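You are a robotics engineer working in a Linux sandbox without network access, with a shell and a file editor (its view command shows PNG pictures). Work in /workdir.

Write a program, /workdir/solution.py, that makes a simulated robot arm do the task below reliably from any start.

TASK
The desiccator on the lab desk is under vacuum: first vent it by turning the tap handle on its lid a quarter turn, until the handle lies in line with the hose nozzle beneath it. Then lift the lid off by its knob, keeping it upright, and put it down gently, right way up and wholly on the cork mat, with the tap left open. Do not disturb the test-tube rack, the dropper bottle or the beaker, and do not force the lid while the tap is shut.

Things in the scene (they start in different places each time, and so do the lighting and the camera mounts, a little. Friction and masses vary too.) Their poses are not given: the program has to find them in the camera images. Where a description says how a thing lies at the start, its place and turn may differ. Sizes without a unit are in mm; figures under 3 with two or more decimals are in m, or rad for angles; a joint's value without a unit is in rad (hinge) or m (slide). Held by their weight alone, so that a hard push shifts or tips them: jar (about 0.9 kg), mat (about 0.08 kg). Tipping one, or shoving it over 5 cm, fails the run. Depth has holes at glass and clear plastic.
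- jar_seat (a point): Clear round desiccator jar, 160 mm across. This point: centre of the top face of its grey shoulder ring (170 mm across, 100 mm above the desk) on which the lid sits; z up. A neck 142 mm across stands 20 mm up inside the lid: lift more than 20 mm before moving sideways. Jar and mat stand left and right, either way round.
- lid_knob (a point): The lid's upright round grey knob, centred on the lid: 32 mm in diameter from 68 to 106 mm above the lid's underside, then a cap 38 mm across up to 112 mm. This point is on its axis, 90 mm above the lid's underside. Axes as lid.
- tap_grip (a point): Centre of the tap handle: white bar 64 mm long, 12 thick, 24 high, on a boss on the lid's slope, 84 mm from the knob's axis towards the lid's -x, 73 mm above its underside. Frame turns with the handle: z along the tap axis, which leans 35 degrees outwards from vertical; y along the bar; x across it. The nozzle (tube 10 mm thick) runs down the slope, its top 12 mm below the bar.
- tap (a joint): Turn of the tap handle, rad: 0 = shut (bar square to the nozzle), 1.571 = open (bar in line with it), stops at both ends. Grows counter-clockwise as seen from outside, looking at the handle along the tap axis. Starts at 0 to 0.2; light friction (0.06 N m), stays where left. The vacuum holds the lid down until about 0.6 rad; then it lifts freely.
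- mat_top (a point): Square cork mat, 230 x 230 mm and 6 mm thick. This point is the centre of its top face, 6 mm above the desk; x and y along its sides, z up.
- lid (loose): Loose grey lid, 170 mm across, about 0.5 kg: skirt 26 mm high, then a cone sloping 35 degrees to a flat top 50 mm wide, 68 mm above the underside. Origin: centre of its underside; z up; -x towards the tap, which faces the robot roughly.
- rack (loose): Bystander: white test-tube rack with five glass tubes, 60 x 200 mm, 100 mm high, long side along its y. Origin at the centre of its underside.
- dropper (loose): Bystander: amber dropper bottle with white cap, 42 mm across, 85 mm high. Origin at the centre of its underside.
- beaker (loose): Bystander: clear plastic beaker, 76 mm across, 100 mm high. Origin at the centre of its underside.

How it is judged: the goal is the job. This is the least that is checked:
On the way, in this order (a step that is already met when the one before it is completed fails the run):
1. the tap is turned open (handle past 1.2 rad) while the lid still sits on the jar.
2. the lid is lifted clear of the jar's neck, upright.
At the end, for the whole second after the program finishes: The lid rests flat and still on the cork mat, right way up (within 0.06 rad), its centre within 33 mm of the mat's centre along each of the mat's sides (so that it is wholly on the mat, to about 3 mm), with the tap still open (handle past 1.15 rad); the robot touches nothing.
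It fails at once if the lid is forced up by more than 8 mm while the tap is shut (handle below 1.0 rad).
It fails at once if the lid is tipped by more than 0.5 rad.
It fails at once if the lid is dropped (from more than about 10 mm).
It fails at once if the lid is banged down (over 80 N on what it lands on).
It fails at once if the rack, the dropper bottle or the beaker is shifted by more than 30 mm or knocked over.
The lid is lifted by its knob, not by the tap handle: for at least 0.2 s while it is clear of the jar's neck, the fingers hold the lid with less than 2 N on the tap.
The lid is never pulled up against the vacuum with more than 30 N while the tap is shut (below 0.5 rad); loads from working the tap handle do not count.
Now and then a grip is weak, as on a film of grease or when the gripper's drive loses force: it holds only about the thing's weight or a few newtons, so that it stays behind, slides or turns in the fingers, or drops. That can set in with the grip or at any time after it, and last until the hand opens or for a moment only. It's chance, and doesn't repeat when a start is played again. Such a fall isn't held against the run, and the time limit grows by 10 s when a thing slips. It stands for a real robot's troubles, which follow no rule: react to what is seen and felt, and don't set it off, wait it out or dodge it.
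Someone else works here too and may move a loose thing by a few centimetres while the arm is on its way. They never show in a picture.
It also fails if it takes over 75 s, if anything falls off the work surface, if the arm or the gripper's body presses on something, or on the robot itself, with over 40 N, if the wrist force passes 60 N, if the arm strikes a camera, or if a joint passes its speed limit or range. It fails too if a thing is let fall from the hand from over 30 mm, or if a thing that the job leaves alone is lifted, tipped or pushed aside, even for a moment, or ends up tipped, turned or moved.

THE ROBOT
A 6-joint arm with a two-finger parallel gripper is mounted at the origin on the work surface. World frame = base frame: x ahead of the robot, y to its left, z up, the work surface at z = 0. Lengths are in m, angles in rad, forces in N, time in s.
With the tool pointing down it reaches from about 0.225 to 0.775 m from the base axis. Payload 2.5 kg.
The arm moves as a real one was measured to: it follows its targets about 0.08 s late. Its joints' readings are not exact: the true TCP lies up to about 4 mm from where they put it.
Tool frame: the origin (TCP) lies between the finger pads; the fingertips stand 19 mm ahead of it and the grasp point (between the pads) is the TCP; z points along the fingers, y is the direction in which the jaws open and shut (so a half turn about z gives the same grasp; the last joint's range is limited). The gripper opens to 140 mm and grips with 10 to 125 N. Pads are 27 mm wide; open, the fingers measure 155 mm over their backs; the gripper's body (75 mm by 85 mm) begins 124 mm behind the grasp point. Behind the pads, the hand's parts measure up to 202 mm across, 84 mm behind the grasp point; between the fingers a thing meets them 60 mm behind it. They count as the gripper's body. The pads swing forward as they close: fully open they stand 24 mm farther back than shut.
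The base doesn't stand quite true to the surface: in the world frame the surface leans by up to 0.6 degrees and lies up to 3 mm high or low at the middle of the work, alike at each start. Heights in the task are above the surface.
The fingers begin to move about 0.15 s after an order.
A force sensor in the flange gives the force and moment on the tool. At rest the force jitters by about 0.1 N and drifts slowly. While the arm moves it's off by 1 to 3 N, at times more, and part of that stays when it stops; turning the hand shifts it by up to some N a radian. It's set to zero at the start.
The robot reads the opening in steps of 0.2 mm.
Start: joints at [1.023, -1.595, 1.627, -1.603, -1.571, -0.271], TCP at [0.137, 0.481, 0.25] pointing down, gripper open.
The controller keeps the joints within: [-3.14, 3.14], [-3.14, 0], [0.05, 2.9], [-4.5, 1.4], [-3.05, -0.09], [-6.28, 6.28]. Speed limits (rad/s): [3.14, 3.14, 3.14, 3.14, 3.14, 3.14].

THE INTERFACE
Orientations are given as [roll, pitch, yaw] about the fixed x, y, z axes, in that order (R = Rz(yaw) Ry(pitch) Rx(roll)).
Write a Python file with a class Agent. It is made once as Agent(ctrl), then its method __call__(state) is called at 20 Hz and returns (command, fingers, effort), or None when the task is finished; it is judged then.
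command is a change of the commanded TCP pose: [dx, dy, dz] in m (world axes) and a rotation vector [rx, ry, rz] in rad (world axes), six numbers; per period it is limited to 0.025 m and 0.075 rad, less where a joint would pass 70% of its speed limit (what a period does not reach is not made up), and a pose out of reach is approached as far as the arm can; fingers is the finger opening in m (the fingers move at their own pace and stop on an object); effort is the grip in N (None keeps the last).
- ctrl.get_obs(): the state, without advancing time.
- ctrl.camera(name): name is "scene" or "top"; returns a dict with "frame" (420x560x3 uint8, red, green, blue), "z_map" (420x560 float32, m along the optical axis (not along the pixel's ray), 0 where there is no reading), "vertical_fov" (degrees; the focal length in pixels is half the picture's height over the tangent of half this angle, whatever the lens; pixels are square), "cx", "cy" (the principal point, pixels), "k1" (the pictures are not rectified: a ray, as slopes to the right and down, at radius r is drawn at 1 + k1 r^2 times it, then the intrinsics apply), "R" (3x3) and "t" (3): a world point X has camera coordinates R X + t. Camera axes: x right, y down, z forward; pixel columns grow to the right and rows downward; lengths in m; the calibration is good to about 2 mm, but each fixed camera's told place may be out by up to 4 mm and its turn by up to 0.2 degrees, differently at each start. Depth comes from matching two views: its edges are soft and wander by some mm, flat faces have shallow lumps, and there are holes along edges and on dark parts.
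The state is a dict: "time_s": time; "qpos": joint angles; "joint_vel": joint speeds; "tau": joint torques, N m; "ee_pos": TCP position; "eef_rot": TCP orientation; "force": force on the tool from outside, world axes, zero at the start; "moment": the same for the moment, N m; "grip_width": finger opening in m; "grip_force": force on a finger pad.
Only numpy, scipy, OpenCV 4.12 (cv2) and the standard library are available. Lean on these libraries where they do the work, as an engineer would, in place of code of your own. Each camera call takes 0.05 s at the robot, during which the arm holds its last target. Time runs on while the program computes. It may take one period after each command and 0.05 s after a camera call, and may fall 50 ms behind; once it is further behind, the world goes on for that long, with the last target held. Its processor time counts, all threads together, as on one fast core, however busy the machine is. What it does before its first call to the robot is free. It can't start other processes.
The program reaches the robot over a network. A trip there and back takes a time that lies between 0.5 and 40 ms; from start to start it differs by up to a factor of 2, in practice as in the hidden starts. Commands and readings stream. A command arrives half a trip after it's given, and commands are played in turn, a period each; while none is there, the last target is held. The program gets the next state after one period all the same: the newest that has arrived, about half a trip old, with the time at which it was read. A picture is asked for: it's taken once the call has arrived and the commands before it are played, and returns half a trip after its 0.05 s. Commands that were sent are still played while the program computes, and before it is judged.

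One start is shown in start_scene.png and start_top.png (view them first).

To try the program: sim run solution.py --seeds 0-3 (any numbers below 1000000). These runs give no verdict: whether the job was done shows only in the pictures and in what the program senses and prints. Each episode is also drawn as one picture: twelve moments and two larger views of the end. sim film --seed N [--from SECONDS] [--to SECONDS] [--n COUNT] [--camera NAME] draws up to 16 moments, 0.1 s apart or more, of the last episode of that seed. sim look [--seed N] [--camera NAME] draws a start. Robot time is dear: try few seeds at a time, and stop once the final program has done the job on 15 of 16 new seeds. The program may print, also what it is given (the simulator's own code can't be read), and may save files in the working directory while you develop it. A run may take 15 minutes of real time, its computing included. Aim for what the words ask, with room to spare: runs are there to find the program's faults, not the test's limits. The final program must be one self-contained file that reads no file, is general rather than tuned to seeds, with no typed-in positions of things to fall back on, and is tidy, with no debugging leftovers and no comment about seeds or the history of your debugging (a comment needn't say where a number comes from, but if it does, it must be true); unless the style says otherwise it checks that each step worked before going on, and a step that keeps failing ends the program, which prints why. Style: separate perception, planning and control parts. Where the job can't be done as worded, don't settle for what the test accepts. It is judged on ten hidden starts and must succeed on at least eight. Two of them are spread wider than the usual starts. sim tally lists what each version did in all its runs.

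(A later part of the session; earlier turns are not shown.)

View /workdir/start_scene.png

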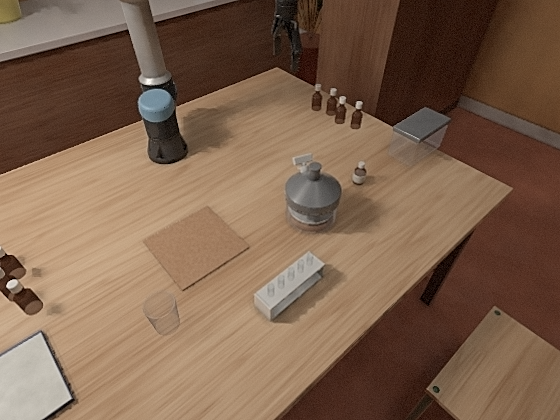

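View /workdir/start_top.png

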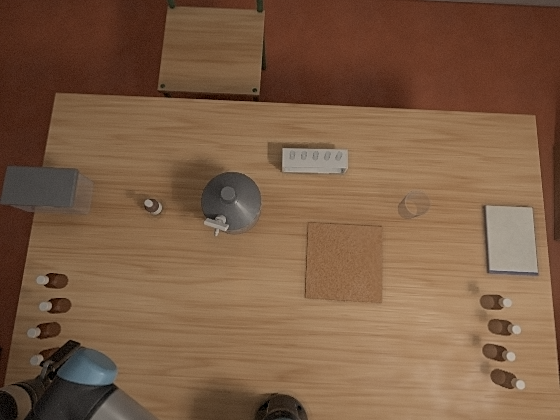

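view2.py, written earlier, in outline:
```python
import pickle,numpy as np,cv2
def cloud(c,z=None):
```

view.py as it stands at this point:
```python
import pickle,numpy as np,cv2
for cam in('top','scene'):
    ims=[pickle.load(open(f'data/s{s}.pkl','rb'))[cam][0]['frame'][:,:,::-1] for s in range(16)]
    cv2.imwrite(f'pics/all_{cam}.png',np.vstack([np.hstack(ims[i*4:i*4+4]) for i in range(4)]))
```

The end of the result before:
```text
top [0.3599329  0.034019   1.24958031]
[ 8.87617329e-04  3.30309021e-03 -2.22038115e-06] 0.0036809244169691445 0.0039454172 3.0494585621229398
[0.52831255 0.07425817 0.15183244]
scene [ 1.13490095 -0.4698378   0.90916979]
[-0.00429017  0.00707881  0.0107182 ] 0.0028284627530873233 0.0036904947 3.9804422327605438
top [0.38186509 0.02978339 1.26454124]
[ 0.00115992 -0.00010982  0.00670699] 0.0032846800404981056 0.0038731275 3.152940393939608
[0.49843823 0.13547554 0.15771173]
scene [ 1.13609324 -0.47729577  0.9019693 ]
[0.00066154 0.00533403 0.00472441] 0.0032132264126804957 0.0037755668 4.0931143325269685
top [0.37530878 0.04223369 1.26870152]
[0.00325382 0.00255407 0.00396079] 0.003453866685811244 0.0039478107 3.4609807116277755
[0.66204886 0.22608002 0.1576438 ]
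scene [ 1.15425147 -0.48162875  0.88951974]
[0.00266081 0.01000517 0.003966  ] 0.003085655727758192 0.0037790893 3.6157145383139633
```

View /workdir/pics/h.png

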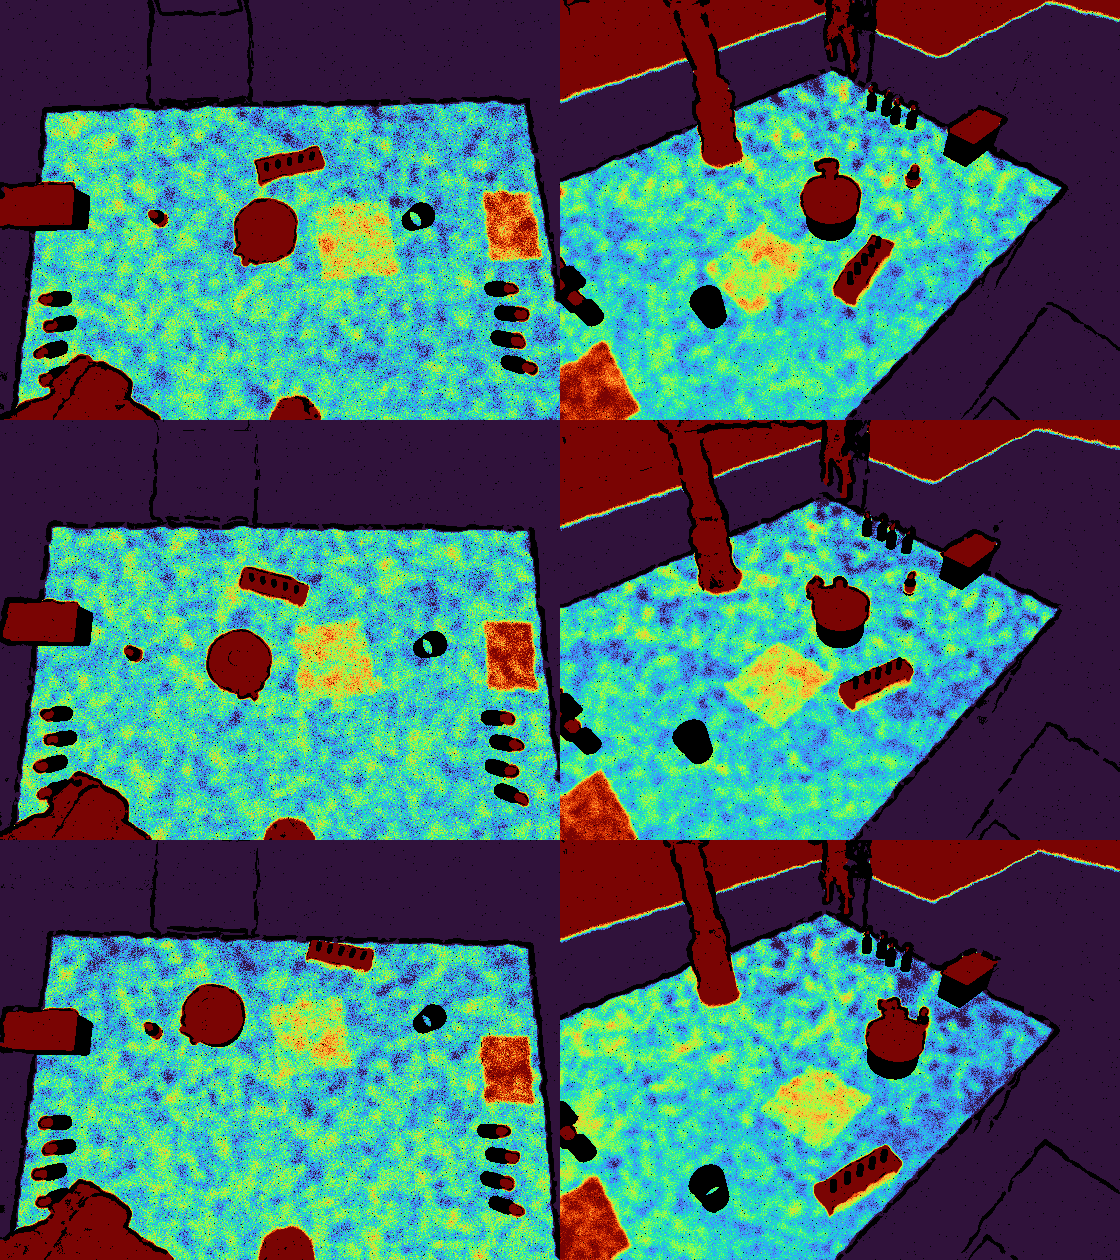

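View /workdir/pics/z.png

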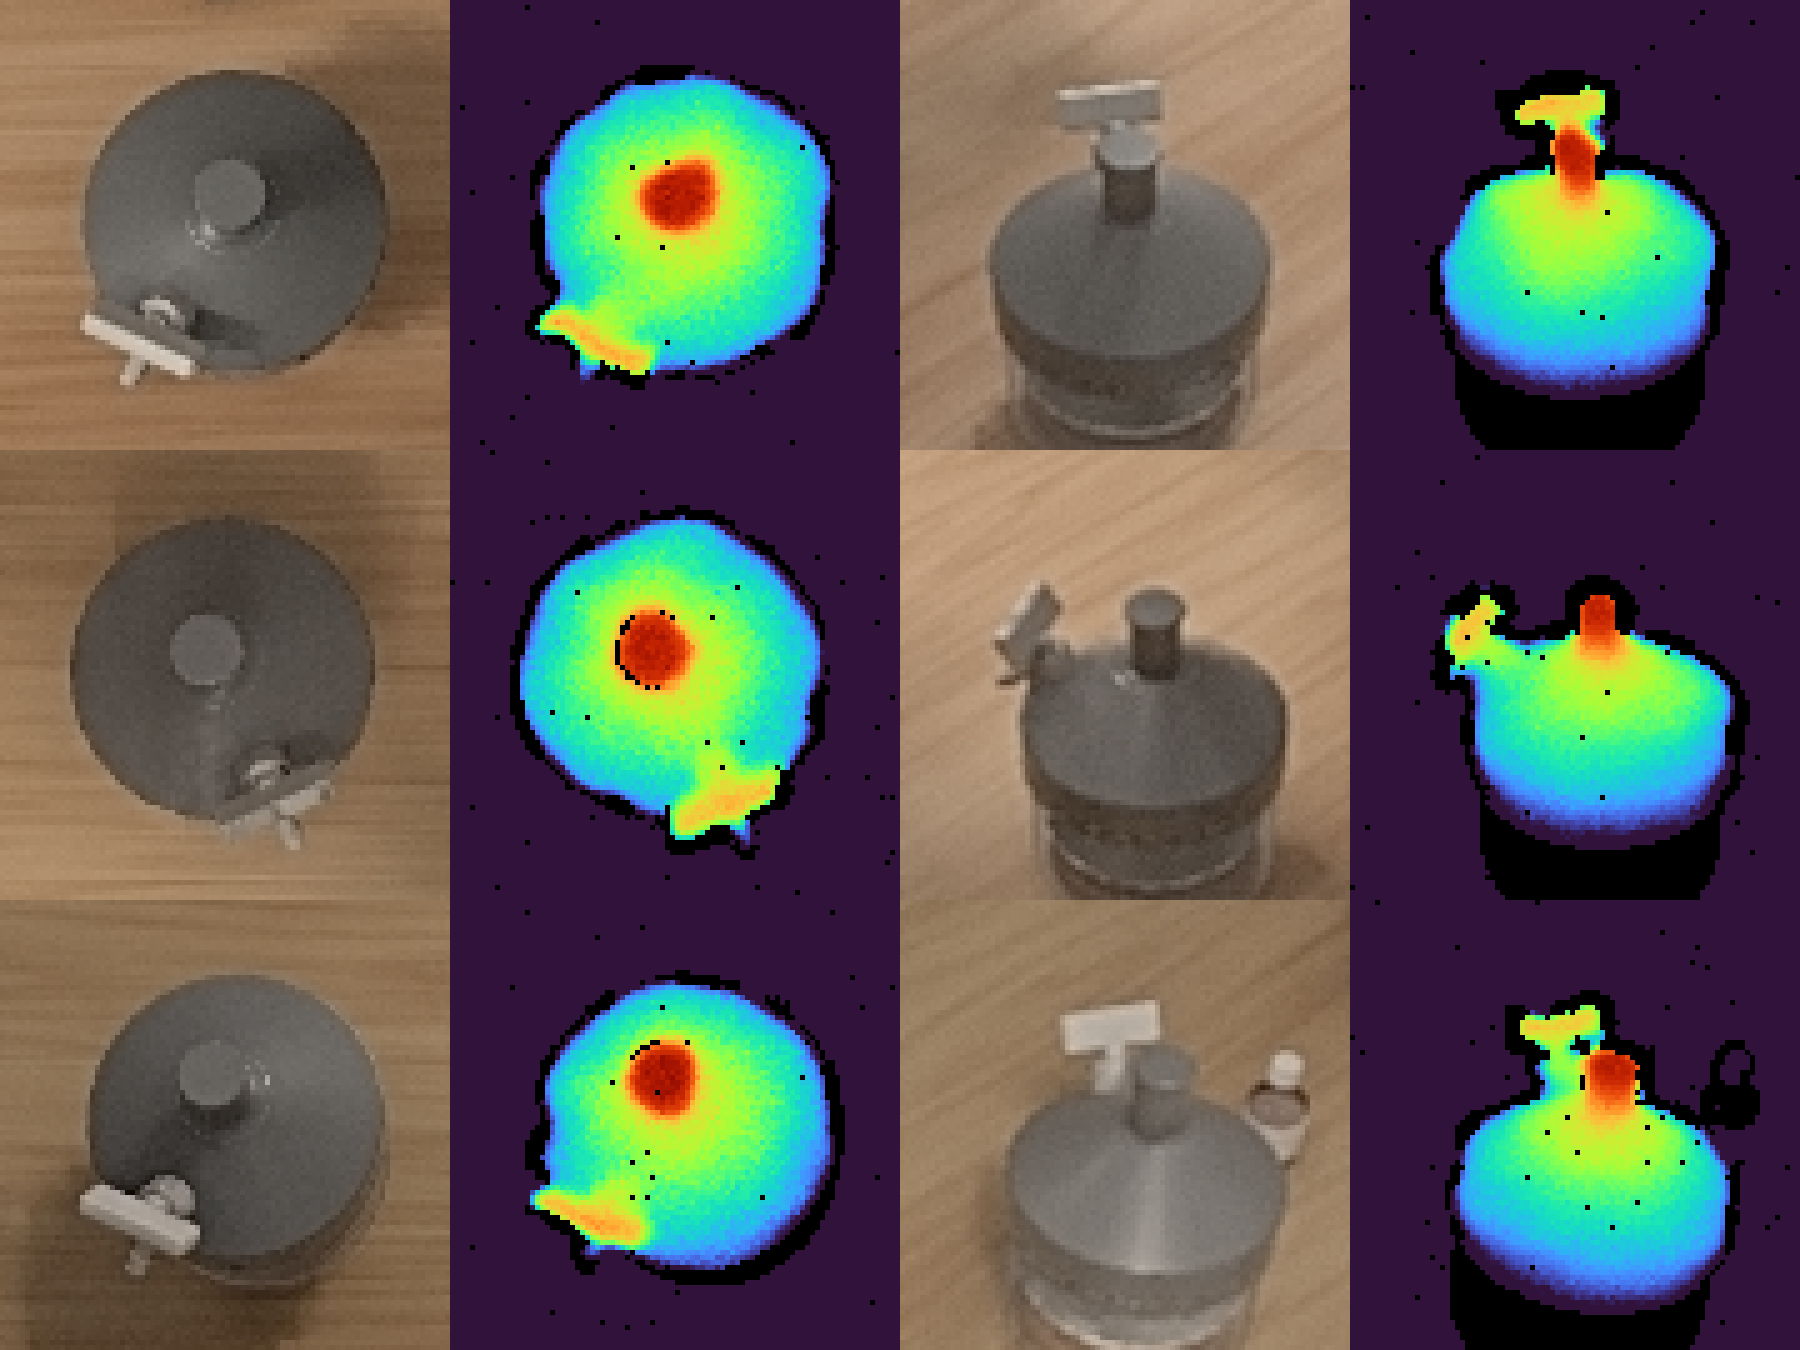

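```bash
cd /workdir; cat > p1.py <<'E'
"""Vent a desiccator by its tap, then move its lid onto the cork mat.

Perception fits the known shapes to depth pictures, planning turns the fitted
poses into reachable hand poses, control moves the arm (by feel near contact),
and Job strings the steps together and checks each of them.
"""
from dataclasses import dataclass, replace

import cv2
import numpy as np
from scipy.optimize import least_squares, minimize
from scipy.spatial.transform import Rotation

DT = 0.05
UP = np.array([0.0, 0.0, 1.0])

# Sizes of the things, m and rad.
SEAT_HEIGHT = 0.100
NECK_HEIGHT = 0.020
LID_RADIUS = 0.085
LID_PROFILE = np.array([[0.085, 0.0], [0.085, 0.026], [0.025, 0.068], [0.016, 0.068],
                        [0.016, 0.106], [0.019, 0.106], [0.019, 0.112], [0.0, 0.112]])
KNOB_HEIGHT = 0.090
CAP_WIDTH = 0.038
TAP_RADIUS = 0.084
TAP_HEIGHT = 0.073
TAP_LEAN = np.radians(35)
TAP_OPEN = np.pi / 2
BAR_SIZE = np.array([0.012, 0.064, 0.024])
MAT_SIDE = 0.230
MAT_THICKNESS = 0.006


class StepFailed(Exception):
    """A step of the job did not work; the message says why."""


def turn(axis, angle):
    """Rotation matrix about a unit axis."""
    return Rotation.from_rotvec(np.asarray(axis, float) * angle).as_matrix()


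def unit(vector):
    return vector / np.linalg.norm(vector)


def tilt_to(axis):
    """Smallest rotation that takes the vertical to the axis."""
    return Rotation.align_vectors([axis], [UP])[0].as_matrix()


# ------------------------------------------------------------------ perception

CELL = 0.004
GRID_ORIGIN = np.array([0.10, -0.70])
GRID_SHAPE = (220, 350)


@dataclass
class Lid:
    origin: np.ndarray      # centre of the underside
    axis: np.ndarray

    @property
    def tilt(self):
        return float(np.arccos(min(self.axis[2], 1.0)))

    def cylindrical(self, points):
        """Distance from the lid's axis and height along it."""
        offset = points - self.origin
        height = offset @ self.axis
        return np.linalg.norm(offset - np.outer(height, self.axis), axis=1), height


@dataclass
class Tap:
    lid: Lid
    bearing: float          # direction from the knob to the tap
    angle: float            # turn of the handle

    @property
    def centre(self):
        local = turn(UP, self.bearing) @ [TAP_RADIUS, 0.0, TAP_HEIGHT]
        return self.lid.origin + tilt_to(self.lid.axis) @ local

    @property
    def frame(self):
        """Columns: across the bar, along the bar, tap axis."""
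        local = Rotation.from_euler("ZYZ", [self.bearing, TAP_LEAN, self.angle])
        return tilt_to(self.lid.axis) @ local.as_matrix()


@dataclass
class Mat:
    centre: np.ndarray      # x, y
    yaw: float

    def local(self, xy):
        return (xy - self.centre) @ turn(UP, self.yaw)[:2, :2]


class DepthCamera:
    """Point clouds of the work area from one fixed camera, with the desk at z = 0."""

    def __init__(self, ctrl, name):
        self.ctrl, self.name = ctrl, name
        self.eye = self.rays = None

    def cloud(self, shots):
        pictures = [self.ctrl.camera(self.name) for _ in range(shots)]
        stack = np.array([picture["z_map"].ravel() for picture in pictures])
        valid = (stack.min(axis=0) > 0) & (np.ptp(stack, axis=0) < 0.03)
        depth = stack.mean(axis=0)[valid, None]
        if self.rays is None:
            self._make_rays(pictures[0])
            self._level(self._crop(self.eye + self.rays[valid] * depth))
        return self._crop(self.eye + self.rays[valid] * depth)

    def _make_rays(self, picture):
        rows, cols = picture["z_map"].shape
        focal = rows / 2 / np.tan(np.radians(picture["vertical_fov"]) / 2)
        matrix = np.array([[focal, 0, picture["cx"]], [0, focal, picture["cy"]], [0, 0, 1]])
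        pixels = np.dstack(np.meshgrid(np.arange(cols), np.arange(rows))).reshape(-1, 1, 2)
        slopes = cv2.undistortPoints(pixels.astype(float), matrix,
                                     np.array([picture["k1"], 0, 0, 0]))[:, 0]
        self.rays = np.c_[slopes, np.ones(len(slopes))] @ picture["R"]
        self.eye = -picture["R"].T @ picture["t"]

    def _level(self, points):
        """Rescale the rays so that the desk reads as z = 0, which takes out the depth's bias."""
        points = points[::5]
        basis = np.c_[points[:, :2], np.ones(len(points))]
        plane = np.array([0.0, 0.0, np.median(points[:, 2])])
        for band in (0.015, 0.008, 0.005):
            desk = np.abs(basis @ plane - points[:, 2]) < band
            plane = np.linalg.lstsq(basis[desk], points[desk, 2], rcond=None)[0]
        self.plane = plane
        normal = np.array([-plane[0], -plane[1], 1.0])
        fall = np.minimum(self.rays[:, 2], -0.05)
        scale = (self.rays @ normal / fall) * self.eye[2] / (self.eye @ normal - plane[2])
        self.rays = self.rays * scale[:, None]

    @staticmethod
    def _crop(points):
        cells = (points[:, :2] - GRID_ORIGIN) / CELL
        inside = np.all((cells > 0) & (cells < np.subtract(GRID_SHAPE, 1)), axis=1)
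        return points[inside & (points[:, 2] > -0.03) & (points[:, 2] < 0.32)]


def height_map(points):
    """Mean height in each grid cell, and which cells were seen."""
    cells = np.rint((points[:, :2] - GRID_ORIGIN) / CELL).astype(int)
    index = np.ravel_multi_index(cells.T, GRID_SHAPE)
    count = np.bincount(index, minlength=np.prod(GRID_SHAPE)).reshape(GRID_SHAPE)
    total = np.bincount(index, points[:, 2], np.prod(GRID_SHAPE)).reshape(GRID_SHAPE)
    return total / np.maximum(count, 1), (count > 0).astype(float)


def kernel_offsets(radius):
    steps = np.arange(-round(radius / CELL), round(radius / CELL) + 1) * CELL
    return np.dstack(np.meshgrid(steps, steps, indexing="ij"))


def correlate(image, kernel):
    return cv2.filter2D(image, -1, kernel.astype(float), borderType=cv2.BORDER_CONSTANT)


def lid_candidates(points, count=3):
    """Places where the height map best matches the lid's cone, at any height."""
    height, seen = height_map(points[points[:, 2] > 0.015])
    radius = np.linalg.norm(kernel_offsets(LID_RADIUS), axis=2)
    ring = (radius > 0.028) & (radius < 0.078)
    cone = ring * np.interp(radius, *LID_PROFILE[[2, 1]].T)
    cells = np.maximum(correlate(seen, ring), 1.0)
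    base = (correlate(height, ring) - correlate(seen, cone)) / cells
    square = (correlate(height ** 2, ring) - 2 * correlate(height, cone)
              + correlate(seen, cone ** 2)) / cells
    cost = (square - base ** 2 + 0.004 ** 2) / cells
    cost[cells < 0.2 * ring.sum()] = np.inf
    for _ in range(count):
        row, col = np.unravel_index(np.argmin(cost), GRID_SHAPE)
        if np.isinf(cost[row, col]):
            return
        yield np.r_[GRID_ORIGIN + CELL * np.array([row, col]), base[row, col]]
        cv2.circle(cost, (int(col), int(row)), 12, np.inf, -1)


def lid_distance(lid, points):
    """Distance of each point from the lid's surface."""
    offset = np.column_stack(lid.cylindrical(points))[:, None] - LID_PROFILE[:-1]
    edge = np.diff(LID_PROFILE, axis=0)
    share = np.clip((offset * edge).sum(axis=2) / (edge ** 2).sum(axis=1), 0, 1)
    return np.linalg.norm(offset - share[..., None] * edge, axis=2).min(axis=1)


def fit_lid(points, origin, upright):
    """Fit the lid's shape near a guess of its origin; None if the points do not bear it out."""
    def make(values):
        return Lid(values[:3], UP if upright else unit(np.r_[values[3:], 1.0]))

    points = points[np.linalg.norm(points - origin, axis=1) < 0.18]
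    points = points[points[:, 2] > 0.015]
    values = np.r_[origin] if upright else np.r_[origin, 0.0, 0.0]
    for scale in (0.008, 0.003, 0.003):
        radius, height = make(values).cylindrical(points)
        near = points[(radius < LID_RADIUS - 0.004) & (height > 0.0) & (height < 0.125)]
        if len(near) < 200:
            return None
        near = near[::len(near) // 1000 + 1]
        fit = least_squares(lambda v: lid_distance(make(v), near), values, loss="cauchy",
                            f_scale=scale, x_scale="jac", ftol=1e-4, max_nfev=20)
        values = fit.x
    return make(values) if np.mean(fit.fun < 0.005) > 0.7 else None


def find_lid(points):
    """The lid, wherever it is. A tilt within the depth's noise is taken as upright."""
    for origin in lid_candidates(points):
        lid = fit_lid(points, origin, upright=False)
        if lid is not None and lid.tilt < 0.08:
            lid = fit_lid(points, lid.origin, upright=True)
        if lid is not None:
            return lid
    return None


def find_tap(points, lid):
    """Fit the handle's bar to the points that stand well proud of the lid's cone."""
    points = points[np.linalg.norm(points - lid.origin, axis=1) < 0.15]
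    radius, height = lid.cylindrical(points)
    proud = (radius - TAP_RADIUS) * np.sin(TAP_LEAN) + (height - TAP_HEIGHT) * np.cos(TAP_LEAN)
    bar = points[(radius > 0.045) & (radius < 0.125) & (proud > -0.008) & (proud < 0.022)]
    if len(bar) < 30:
        return None
    middle = np.median(bar, axis=0)
    bar = bar[np.linalg.norm(bar - middle, axis=1) < 0.05]
    if len(bar) < 30:
        return None

    def distance(values):
        tap = Tap(lid, *values[:2])
        beyond = np.abs((bar - tap.centre) @ tap.frame - [values[2], 0, 0]) - BAR_SIZE / 2
        return np.linalg.norm(np.maximum(beyond, 0), axis=1) + np.minimum(beyond.max(axis=1), 0)

    x, y, _ = (middle - lid.origin) @ tilt_to(lid.axis)
    guesses = [[np.arctan2(y, x), angle, 0.0] for angle in np.linspace(0, TAP_OPEN, 7)]
    guess = min(guesses, key=lambda values: np.abs(distance(values)).mean())
    fit = least_squares(distance, guess, loss="soft_l1", f_scale=0.003, x_scale=[1, 3, 0.1],
                        ftol=1e-4, max_nfev=20)
    return Tap(lid, *fit.x[:2]) if np.median(np.abs(fit.fun)) < 0.004 else None


def find_mat(points):
    """Find the mat as a square plateau on the desk; parts of it may be hidden."""
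    points = points[np.abs(points[:, 2] - MAT_THICKNESS / 2) < 0.02]
    height, seen = height_map(points)
    offsets = kernel_offsets(0.8 * MAT_SIDE)
    as_mat = seen * (np.abs(height) - np.abs(height - MAT_THICKNESS)) / MAT_THICKNESS
    too_high = (height > 1.8 * MAT_THICKNESS).astype(float)
    best, guess = -np.inf, None
    for yaw in np.arange(0, np.pi / 2, np.pi / 18):
        reach = np.abs(Mat(np.zeros(2), yaw).local(offsets)).max(axis=2)
        score = correlate(as_mat - 2 * too_high, reach < MAT_SIDE / 2)
        if score.max() > best:
            cell = np.unravel_index(np.argmax(score), GRID_SHAPE)
            best, guess = score.max(), np.r_[GRID_ORIGIN + CELL * np.array(cell), yaw]

    near = points[np.abs(Mat(guess[:2], guess[2]).local(points[:, :2])).max(axis=1) < 0.16]
    vote = np.clip(2 * near[:, 2] / MAT_THICKNESS - 1, -1.5, 1.5)

    def cover(values):
        inset = MAT_SIDE / 2 - np.abs(Mat(values[:2], values[2]).local(near[:, :2]))
        soft = np.clip(0.5 + inset / 0.012, 0, 1)
        return soft[:, 0] * soft[:, 1]

    simplex = guess + np.vstack([np.zeros(3), np.diag([0.008, 0.008, 0.08])])
    values = minimize(lambda v: -cover(v) @ vote, guess, method="Nelder-Mead",
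                      options={"initial_simplex": simplex, "xatol": 1e-3, "fatol": 1.0}).x
    on_mat = near[cover(values) > 0.9, 2]
    if len(on_mat) < 1000 or abs(on_mat.mean() - MAT_THICKNESS) > 0.003:
        return None
    return Mat(values[:2], values[2])
E
cat > tp.py <<'E'
import pickle,time,sys
from p1 import *
from view2 import proj
np.set_printoptions(precision=4,suppress=True,linewidth=200)
class C:
    def __init__(s,d): s.d=d; s.i=0
    def camera(s,n): s.i+=1; return s.d[n][s.i%4]
ims=[];ims2=[]
for s in range(16):
    d=pickle.load(open(f'data/s{s}.pkl','rb')); c=C(d)
    t0=time.process_time()
    cams=[DepthCamera(c,n) for n in('top','scene')]; cl=[k.cloud(3) for k in cams]; P=np.vstack(cl)
    t1=time.process_time(); lid=find_lid(P); t2=time.process_time(); tap=find_tap(P,lid); t3=time.process_time(); mat=find_mat(P); t4=time.process_time()
    ls=[find_lid(p) for p in cl]; ts=[find_tap(p,l) for p,l in zip(cl,ls)]; ms=[find_mat(p) for p in cl]
    print(s,lid.origin,'d',(ls[0].origin-ls[1].origin)*1e3,'tilt',np.array([fit_lid(p,lid.origin,False).tilt for p in cl+[P]]),'tap',np.array([[t.bearing%(2*np.pi)-np.pi,t.angle] if t else [9,9] for t in [tap]+ts]).T.ravel().round(2),'mat',mat.centre,(ms[0].centre-ms[1].centre)*1e3)
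    print('      ',[np.r_[k.plane[:2],k.plane@[.55,0,1]]*1e3 for k in cams],np.diff([t0,t1,t2,t3,t4]))
    k=d['top'][0]; im=cv2.resize(k['frame'][:,:,::-1],None,fx=5,fy=5,interpolation=cv2.INTER_CUBIC)
    def dr(X,col): cv2.polylines(im,[np.rint(proj(k,X)*5+2).astype('i4')],True,col,1)
    a=np.linspace(0,6.28,50); l=ls[0]; t=ts[0]
    dr(l.origin+np.c_[.085*np.cos(a),.085*np.sin(a),a*0+.026],(0,255,0)); dr(l.origin+np.c_[.019*np.cos(a),.019*np.sin(a),a*0+.112],(0,255,0))
    sq=np.array([[1,1,1],[1,-1,1],[-1,-1,1],[-1,1,1]]); dr(t.centre+(sq*BAR_SIZE/2)@t.frame.T,(0,0,255))
    dr(np.r_[mat.centre,0]+(sq*[.115,.115,.006])@turn(UP,mat.yaw).T,(255,0,0))
    u,v=(proj(k,lid.origin+[0,0,.03])*5).astype(int); ims.append(im[v-190:v+230,u-210:u+210])
    u,v=(proj(k,np.r_[mat.centre,0])*5).astype(int); ims2.append(cv2.resize(im[v-280:v+280,u-280:u+280],(320,320),interpolation=cv2.INTER_AREA))
for n,I in(('fit',ims),('fit2',ims2)): cv2.imwrite(f'pics/{n}.png',np.vstack([np.hstack(I[i*4:i*4+4]) for i in range(4)]))
E
OMP_NUM_THREADS=1 python3 tp.py
```

View /workdir/pics/fit.png

View /workdir/pics/fit2.png

```text
0 [0.5323 0.0746 0.099 ] d [14.0558 -3.3543 -0.1803] tilt [0.0107 0.0242 0.0679] tap [-0.56 -0.65 -0.74  0.13  0.18  0.4 ] mat [ 0.5128 -0.1971] [15.9511 -1.0909]
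       [array([ 0.2051,  4.3799, -0.0649]), array([-4.9437,  7.0674,  8.1222])] [0.1052 0.105  0.0127 0.0547]
1 [ 0.614  -0.118   0.1007] d [ 3.1517  6.8259 -0.0741] tilt [0.0091 0.0118 0.02  ] tap [0.1  0.16 0.09 0.1  0.02 0.04] mat [0.5401 0.1088] [0.9943 4.4326]
       [array([-0.6253,  7.2536, -2.9521]), array([-0.3849,  6.5903,  4.0847])] [0.1018 0.0842 0.0145 0.0512]
2 [0.4613 0.256  0.099 ] d [ 8.8692 -6.1682 -0.1258] tilt [0.0092 0.0432 0.0475] tap [-0.49 -0.34 -0.57  0.23  0.1  -0.04] mat [ 0.6014 -0.1312] [12.294  -6.0029]
       [array([2.799 , 3.3703, 4.562 ]), array([-0.5727,  8.2194,  1.3584])] [0.0927 0.0965 0.0112 0.0525]
3 [0.5645 0.1257 0.0996] d [8.0472 1.1244 1.815 ] tilt [0.0373 0.0301 0.0397] tap [-0.05  0.12  0.02  0.21  0.08  0.04] mat [ 0.5958 -0.1   ] [ 4.5627 -8.8585]
       [array([ 0.5152,  1.525 , -0.9892]), array([0.0057, 3.6145, 2.497 ])] [0.0905 0.0973 0.0139 0.0555]
4 [ 0.5095 -0.0509  0.0995] d [ 6.5371  0.156  -0.7175] tilt [0.0328 0.0328 0.0218] tap [-0.08  0.1  -0.01  0.15  0.01 -0.01] mat [0.5834 0.2727] [ 9.4514 -5.9997]
       [array([-0.9987,  3.5745, -0.286 ]), array([-2.8245,  5.8009,  7.542 ])] [0.0937 0.0861 0.0126 0.0533]
5 [ 0.5811 -0.3275  0.0992] d [-0.2661  2.6244  0.9655] tilt [0.0302 0.0021 0.0137] tap [-0.4  -0.4  -0.26  0.1   0.11 -0.05] mat [0.5537 0.1259] [ 1.5136 -1.4149]
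       [array([0.6529, 3.9147, 3.1809]), array([-2.7757,  3.4596,  6.6469])] [0.0912 0.0768 0.0108 0.0534]
6 [0.5074 0.1448 0.0994] d [ 5.7347 -4.4983  0.1164] tilt [0.0062 0.0174 0.0407] tap [ 0.5   0.48  0.54  0.02  0.15 -0.03] mat [ 0.5279 -0.1336] [ 2.4137 -5.9379]
       [array([0.9123, 0.0869, 7.2219]), array([-0.3499,  4.2498,  4.2944])] [0.0897 0.0912 0.0167 0.0558]
7 [0.5605 0.2041 0.1002] d [ 4.7854 -7.6079 -2.0401] tilt [0.0371 0.0134 0.0318] tap [-0.3  -0.13 -0.23  0.18 -0.01 -0.06] mat [ 0.4086 -0.2627] [ 1.6281 -5.3724]
       [array([ 1.9092,  2.4688, -2.6241]), array([-3.9257,  4.8565,  2.3232])] [0.0875 0.1065 0.0135 0.0545]
8 [0.5914 0.2976 0.1003] d [-0.4693  3.2239  0.5226] tilt [0.0271 0.0378 0.0256] tap [-0.34 -0.22 -0.49  0.22  0.03  0.34] mat [ 0.6839 -0.0987] [ 2.1774 -2.0006]
       [array([0.3018, 3.8195, 2.0775]), array([1.2359, 1.7688, 1.1047])] [0.0893 0.0856 0.0115 0.0524]
9 [0.4838 0.1324 0.099 ] d [13.7901 -2.9204 -0.1822] tilt [0.0179 0.0482 0.0087] tap [-0.42 -0.4  -0.61 -0.04 -0.04 -0.4 ] mat [ 0.5656 -0.0858] [ 9.8367 -4.9341]
       [array([1.0022, 3.4676, 6.1853]), array([0.2277, 8.1442, 1.6569])] [0.0891 0.1135 0.0108 0.0513]
10 [ 0.465  -0.2572  0.0998] d [-0.0617 -4.0538  0.5786] tilt [0.0184 0.0213 0.0033] tap [-0.18 -0.15 -0.31  0.23  0.27  0.3 ] mat [0.527  0.1281] [ 4.3513 -4.3731]
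       [array([-0.0099,  5.5103, -3.2061]), array([1.8412, 5.8073, 3.2502])] [0.0878 0.0937 0.0104 0.055 ]
11 [ 0.5    -0.2553  0.0996] d [2.8468 0.3254 1.6851] tilt [0.032  0.0077 0.0169] tap [-0.04 -0.05  0.07  0.08  0.04  0.1 ] mat [0.6114 0.1573] [-0.0478  3.8352]
       [array([-1.6829,  2.6967, 11.6193]), array([-2.6763,  4.3653, -2.3357])] [0.0917 0.0936 0.0121 0.0538]
12 [0.4642 0.2777 0.1002] d [-4.6489  1.7919  0.0761] tilt [0.0174 0.0127 0.0123] tap [0.06 0.08 0.1  0.02 0.01 0.25] mat [ 0.5935 -0.2553] [1.2905 3.7654]
       [array([2.4343, 5.413 , 7.0123]), array([ 1.7178,  1.8988, -3.4817])] [0.0928 0.0934 0.0134 0.056 ]
13 [ 0.5424 -0.1517  0.0995] d [ 8.3202 -2.0841 -1.1821] tilt [0.0346 0.0267 0.0331] tap [0.31 0.32 0.32 0.25 0.08 0.04] mat [0.5943 0.0932] [-0.3802 -2.4996]
       [array([2.4852, 3.2004, 7.4953]), array([1.2192, 4.0719, 1.2794])] [0.092  0.102  0.0201 0.0526]
14 [0.6751 0.2314 0.0996] d [ 5.4432 -4.6974 -1.1475] tilt [0.0173 0.0032 0.0081] tap [-0.59 -0.5  -0.51  0.28  0.16  0.18] mat [ 0.6382 -0.0594] [ 6.5148 -3.3836]
       [array([0.9012, 2.5242, 5.2826]), array([-0.5848,  7.4761,  4.3416])] [0.0919 0.0861 0.0112 0.0526]
15 [0.5065 0.2424 0.0995] d [ 2.326  -0.0795 -0.6926] tilt [0.0043 0.0458 0.0251] tap [ 0.59  0.59  9.   -0.1  -0.1   9.  ] mat [ 0.4495 -0.2006] [4.0927 2.5741]
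       [array([-1.6642,  4.6946, -6.3347]), array([0.0125, 7.0787, 1.3466])] [0.0866 0.0863 0.0101 0.0495]
```

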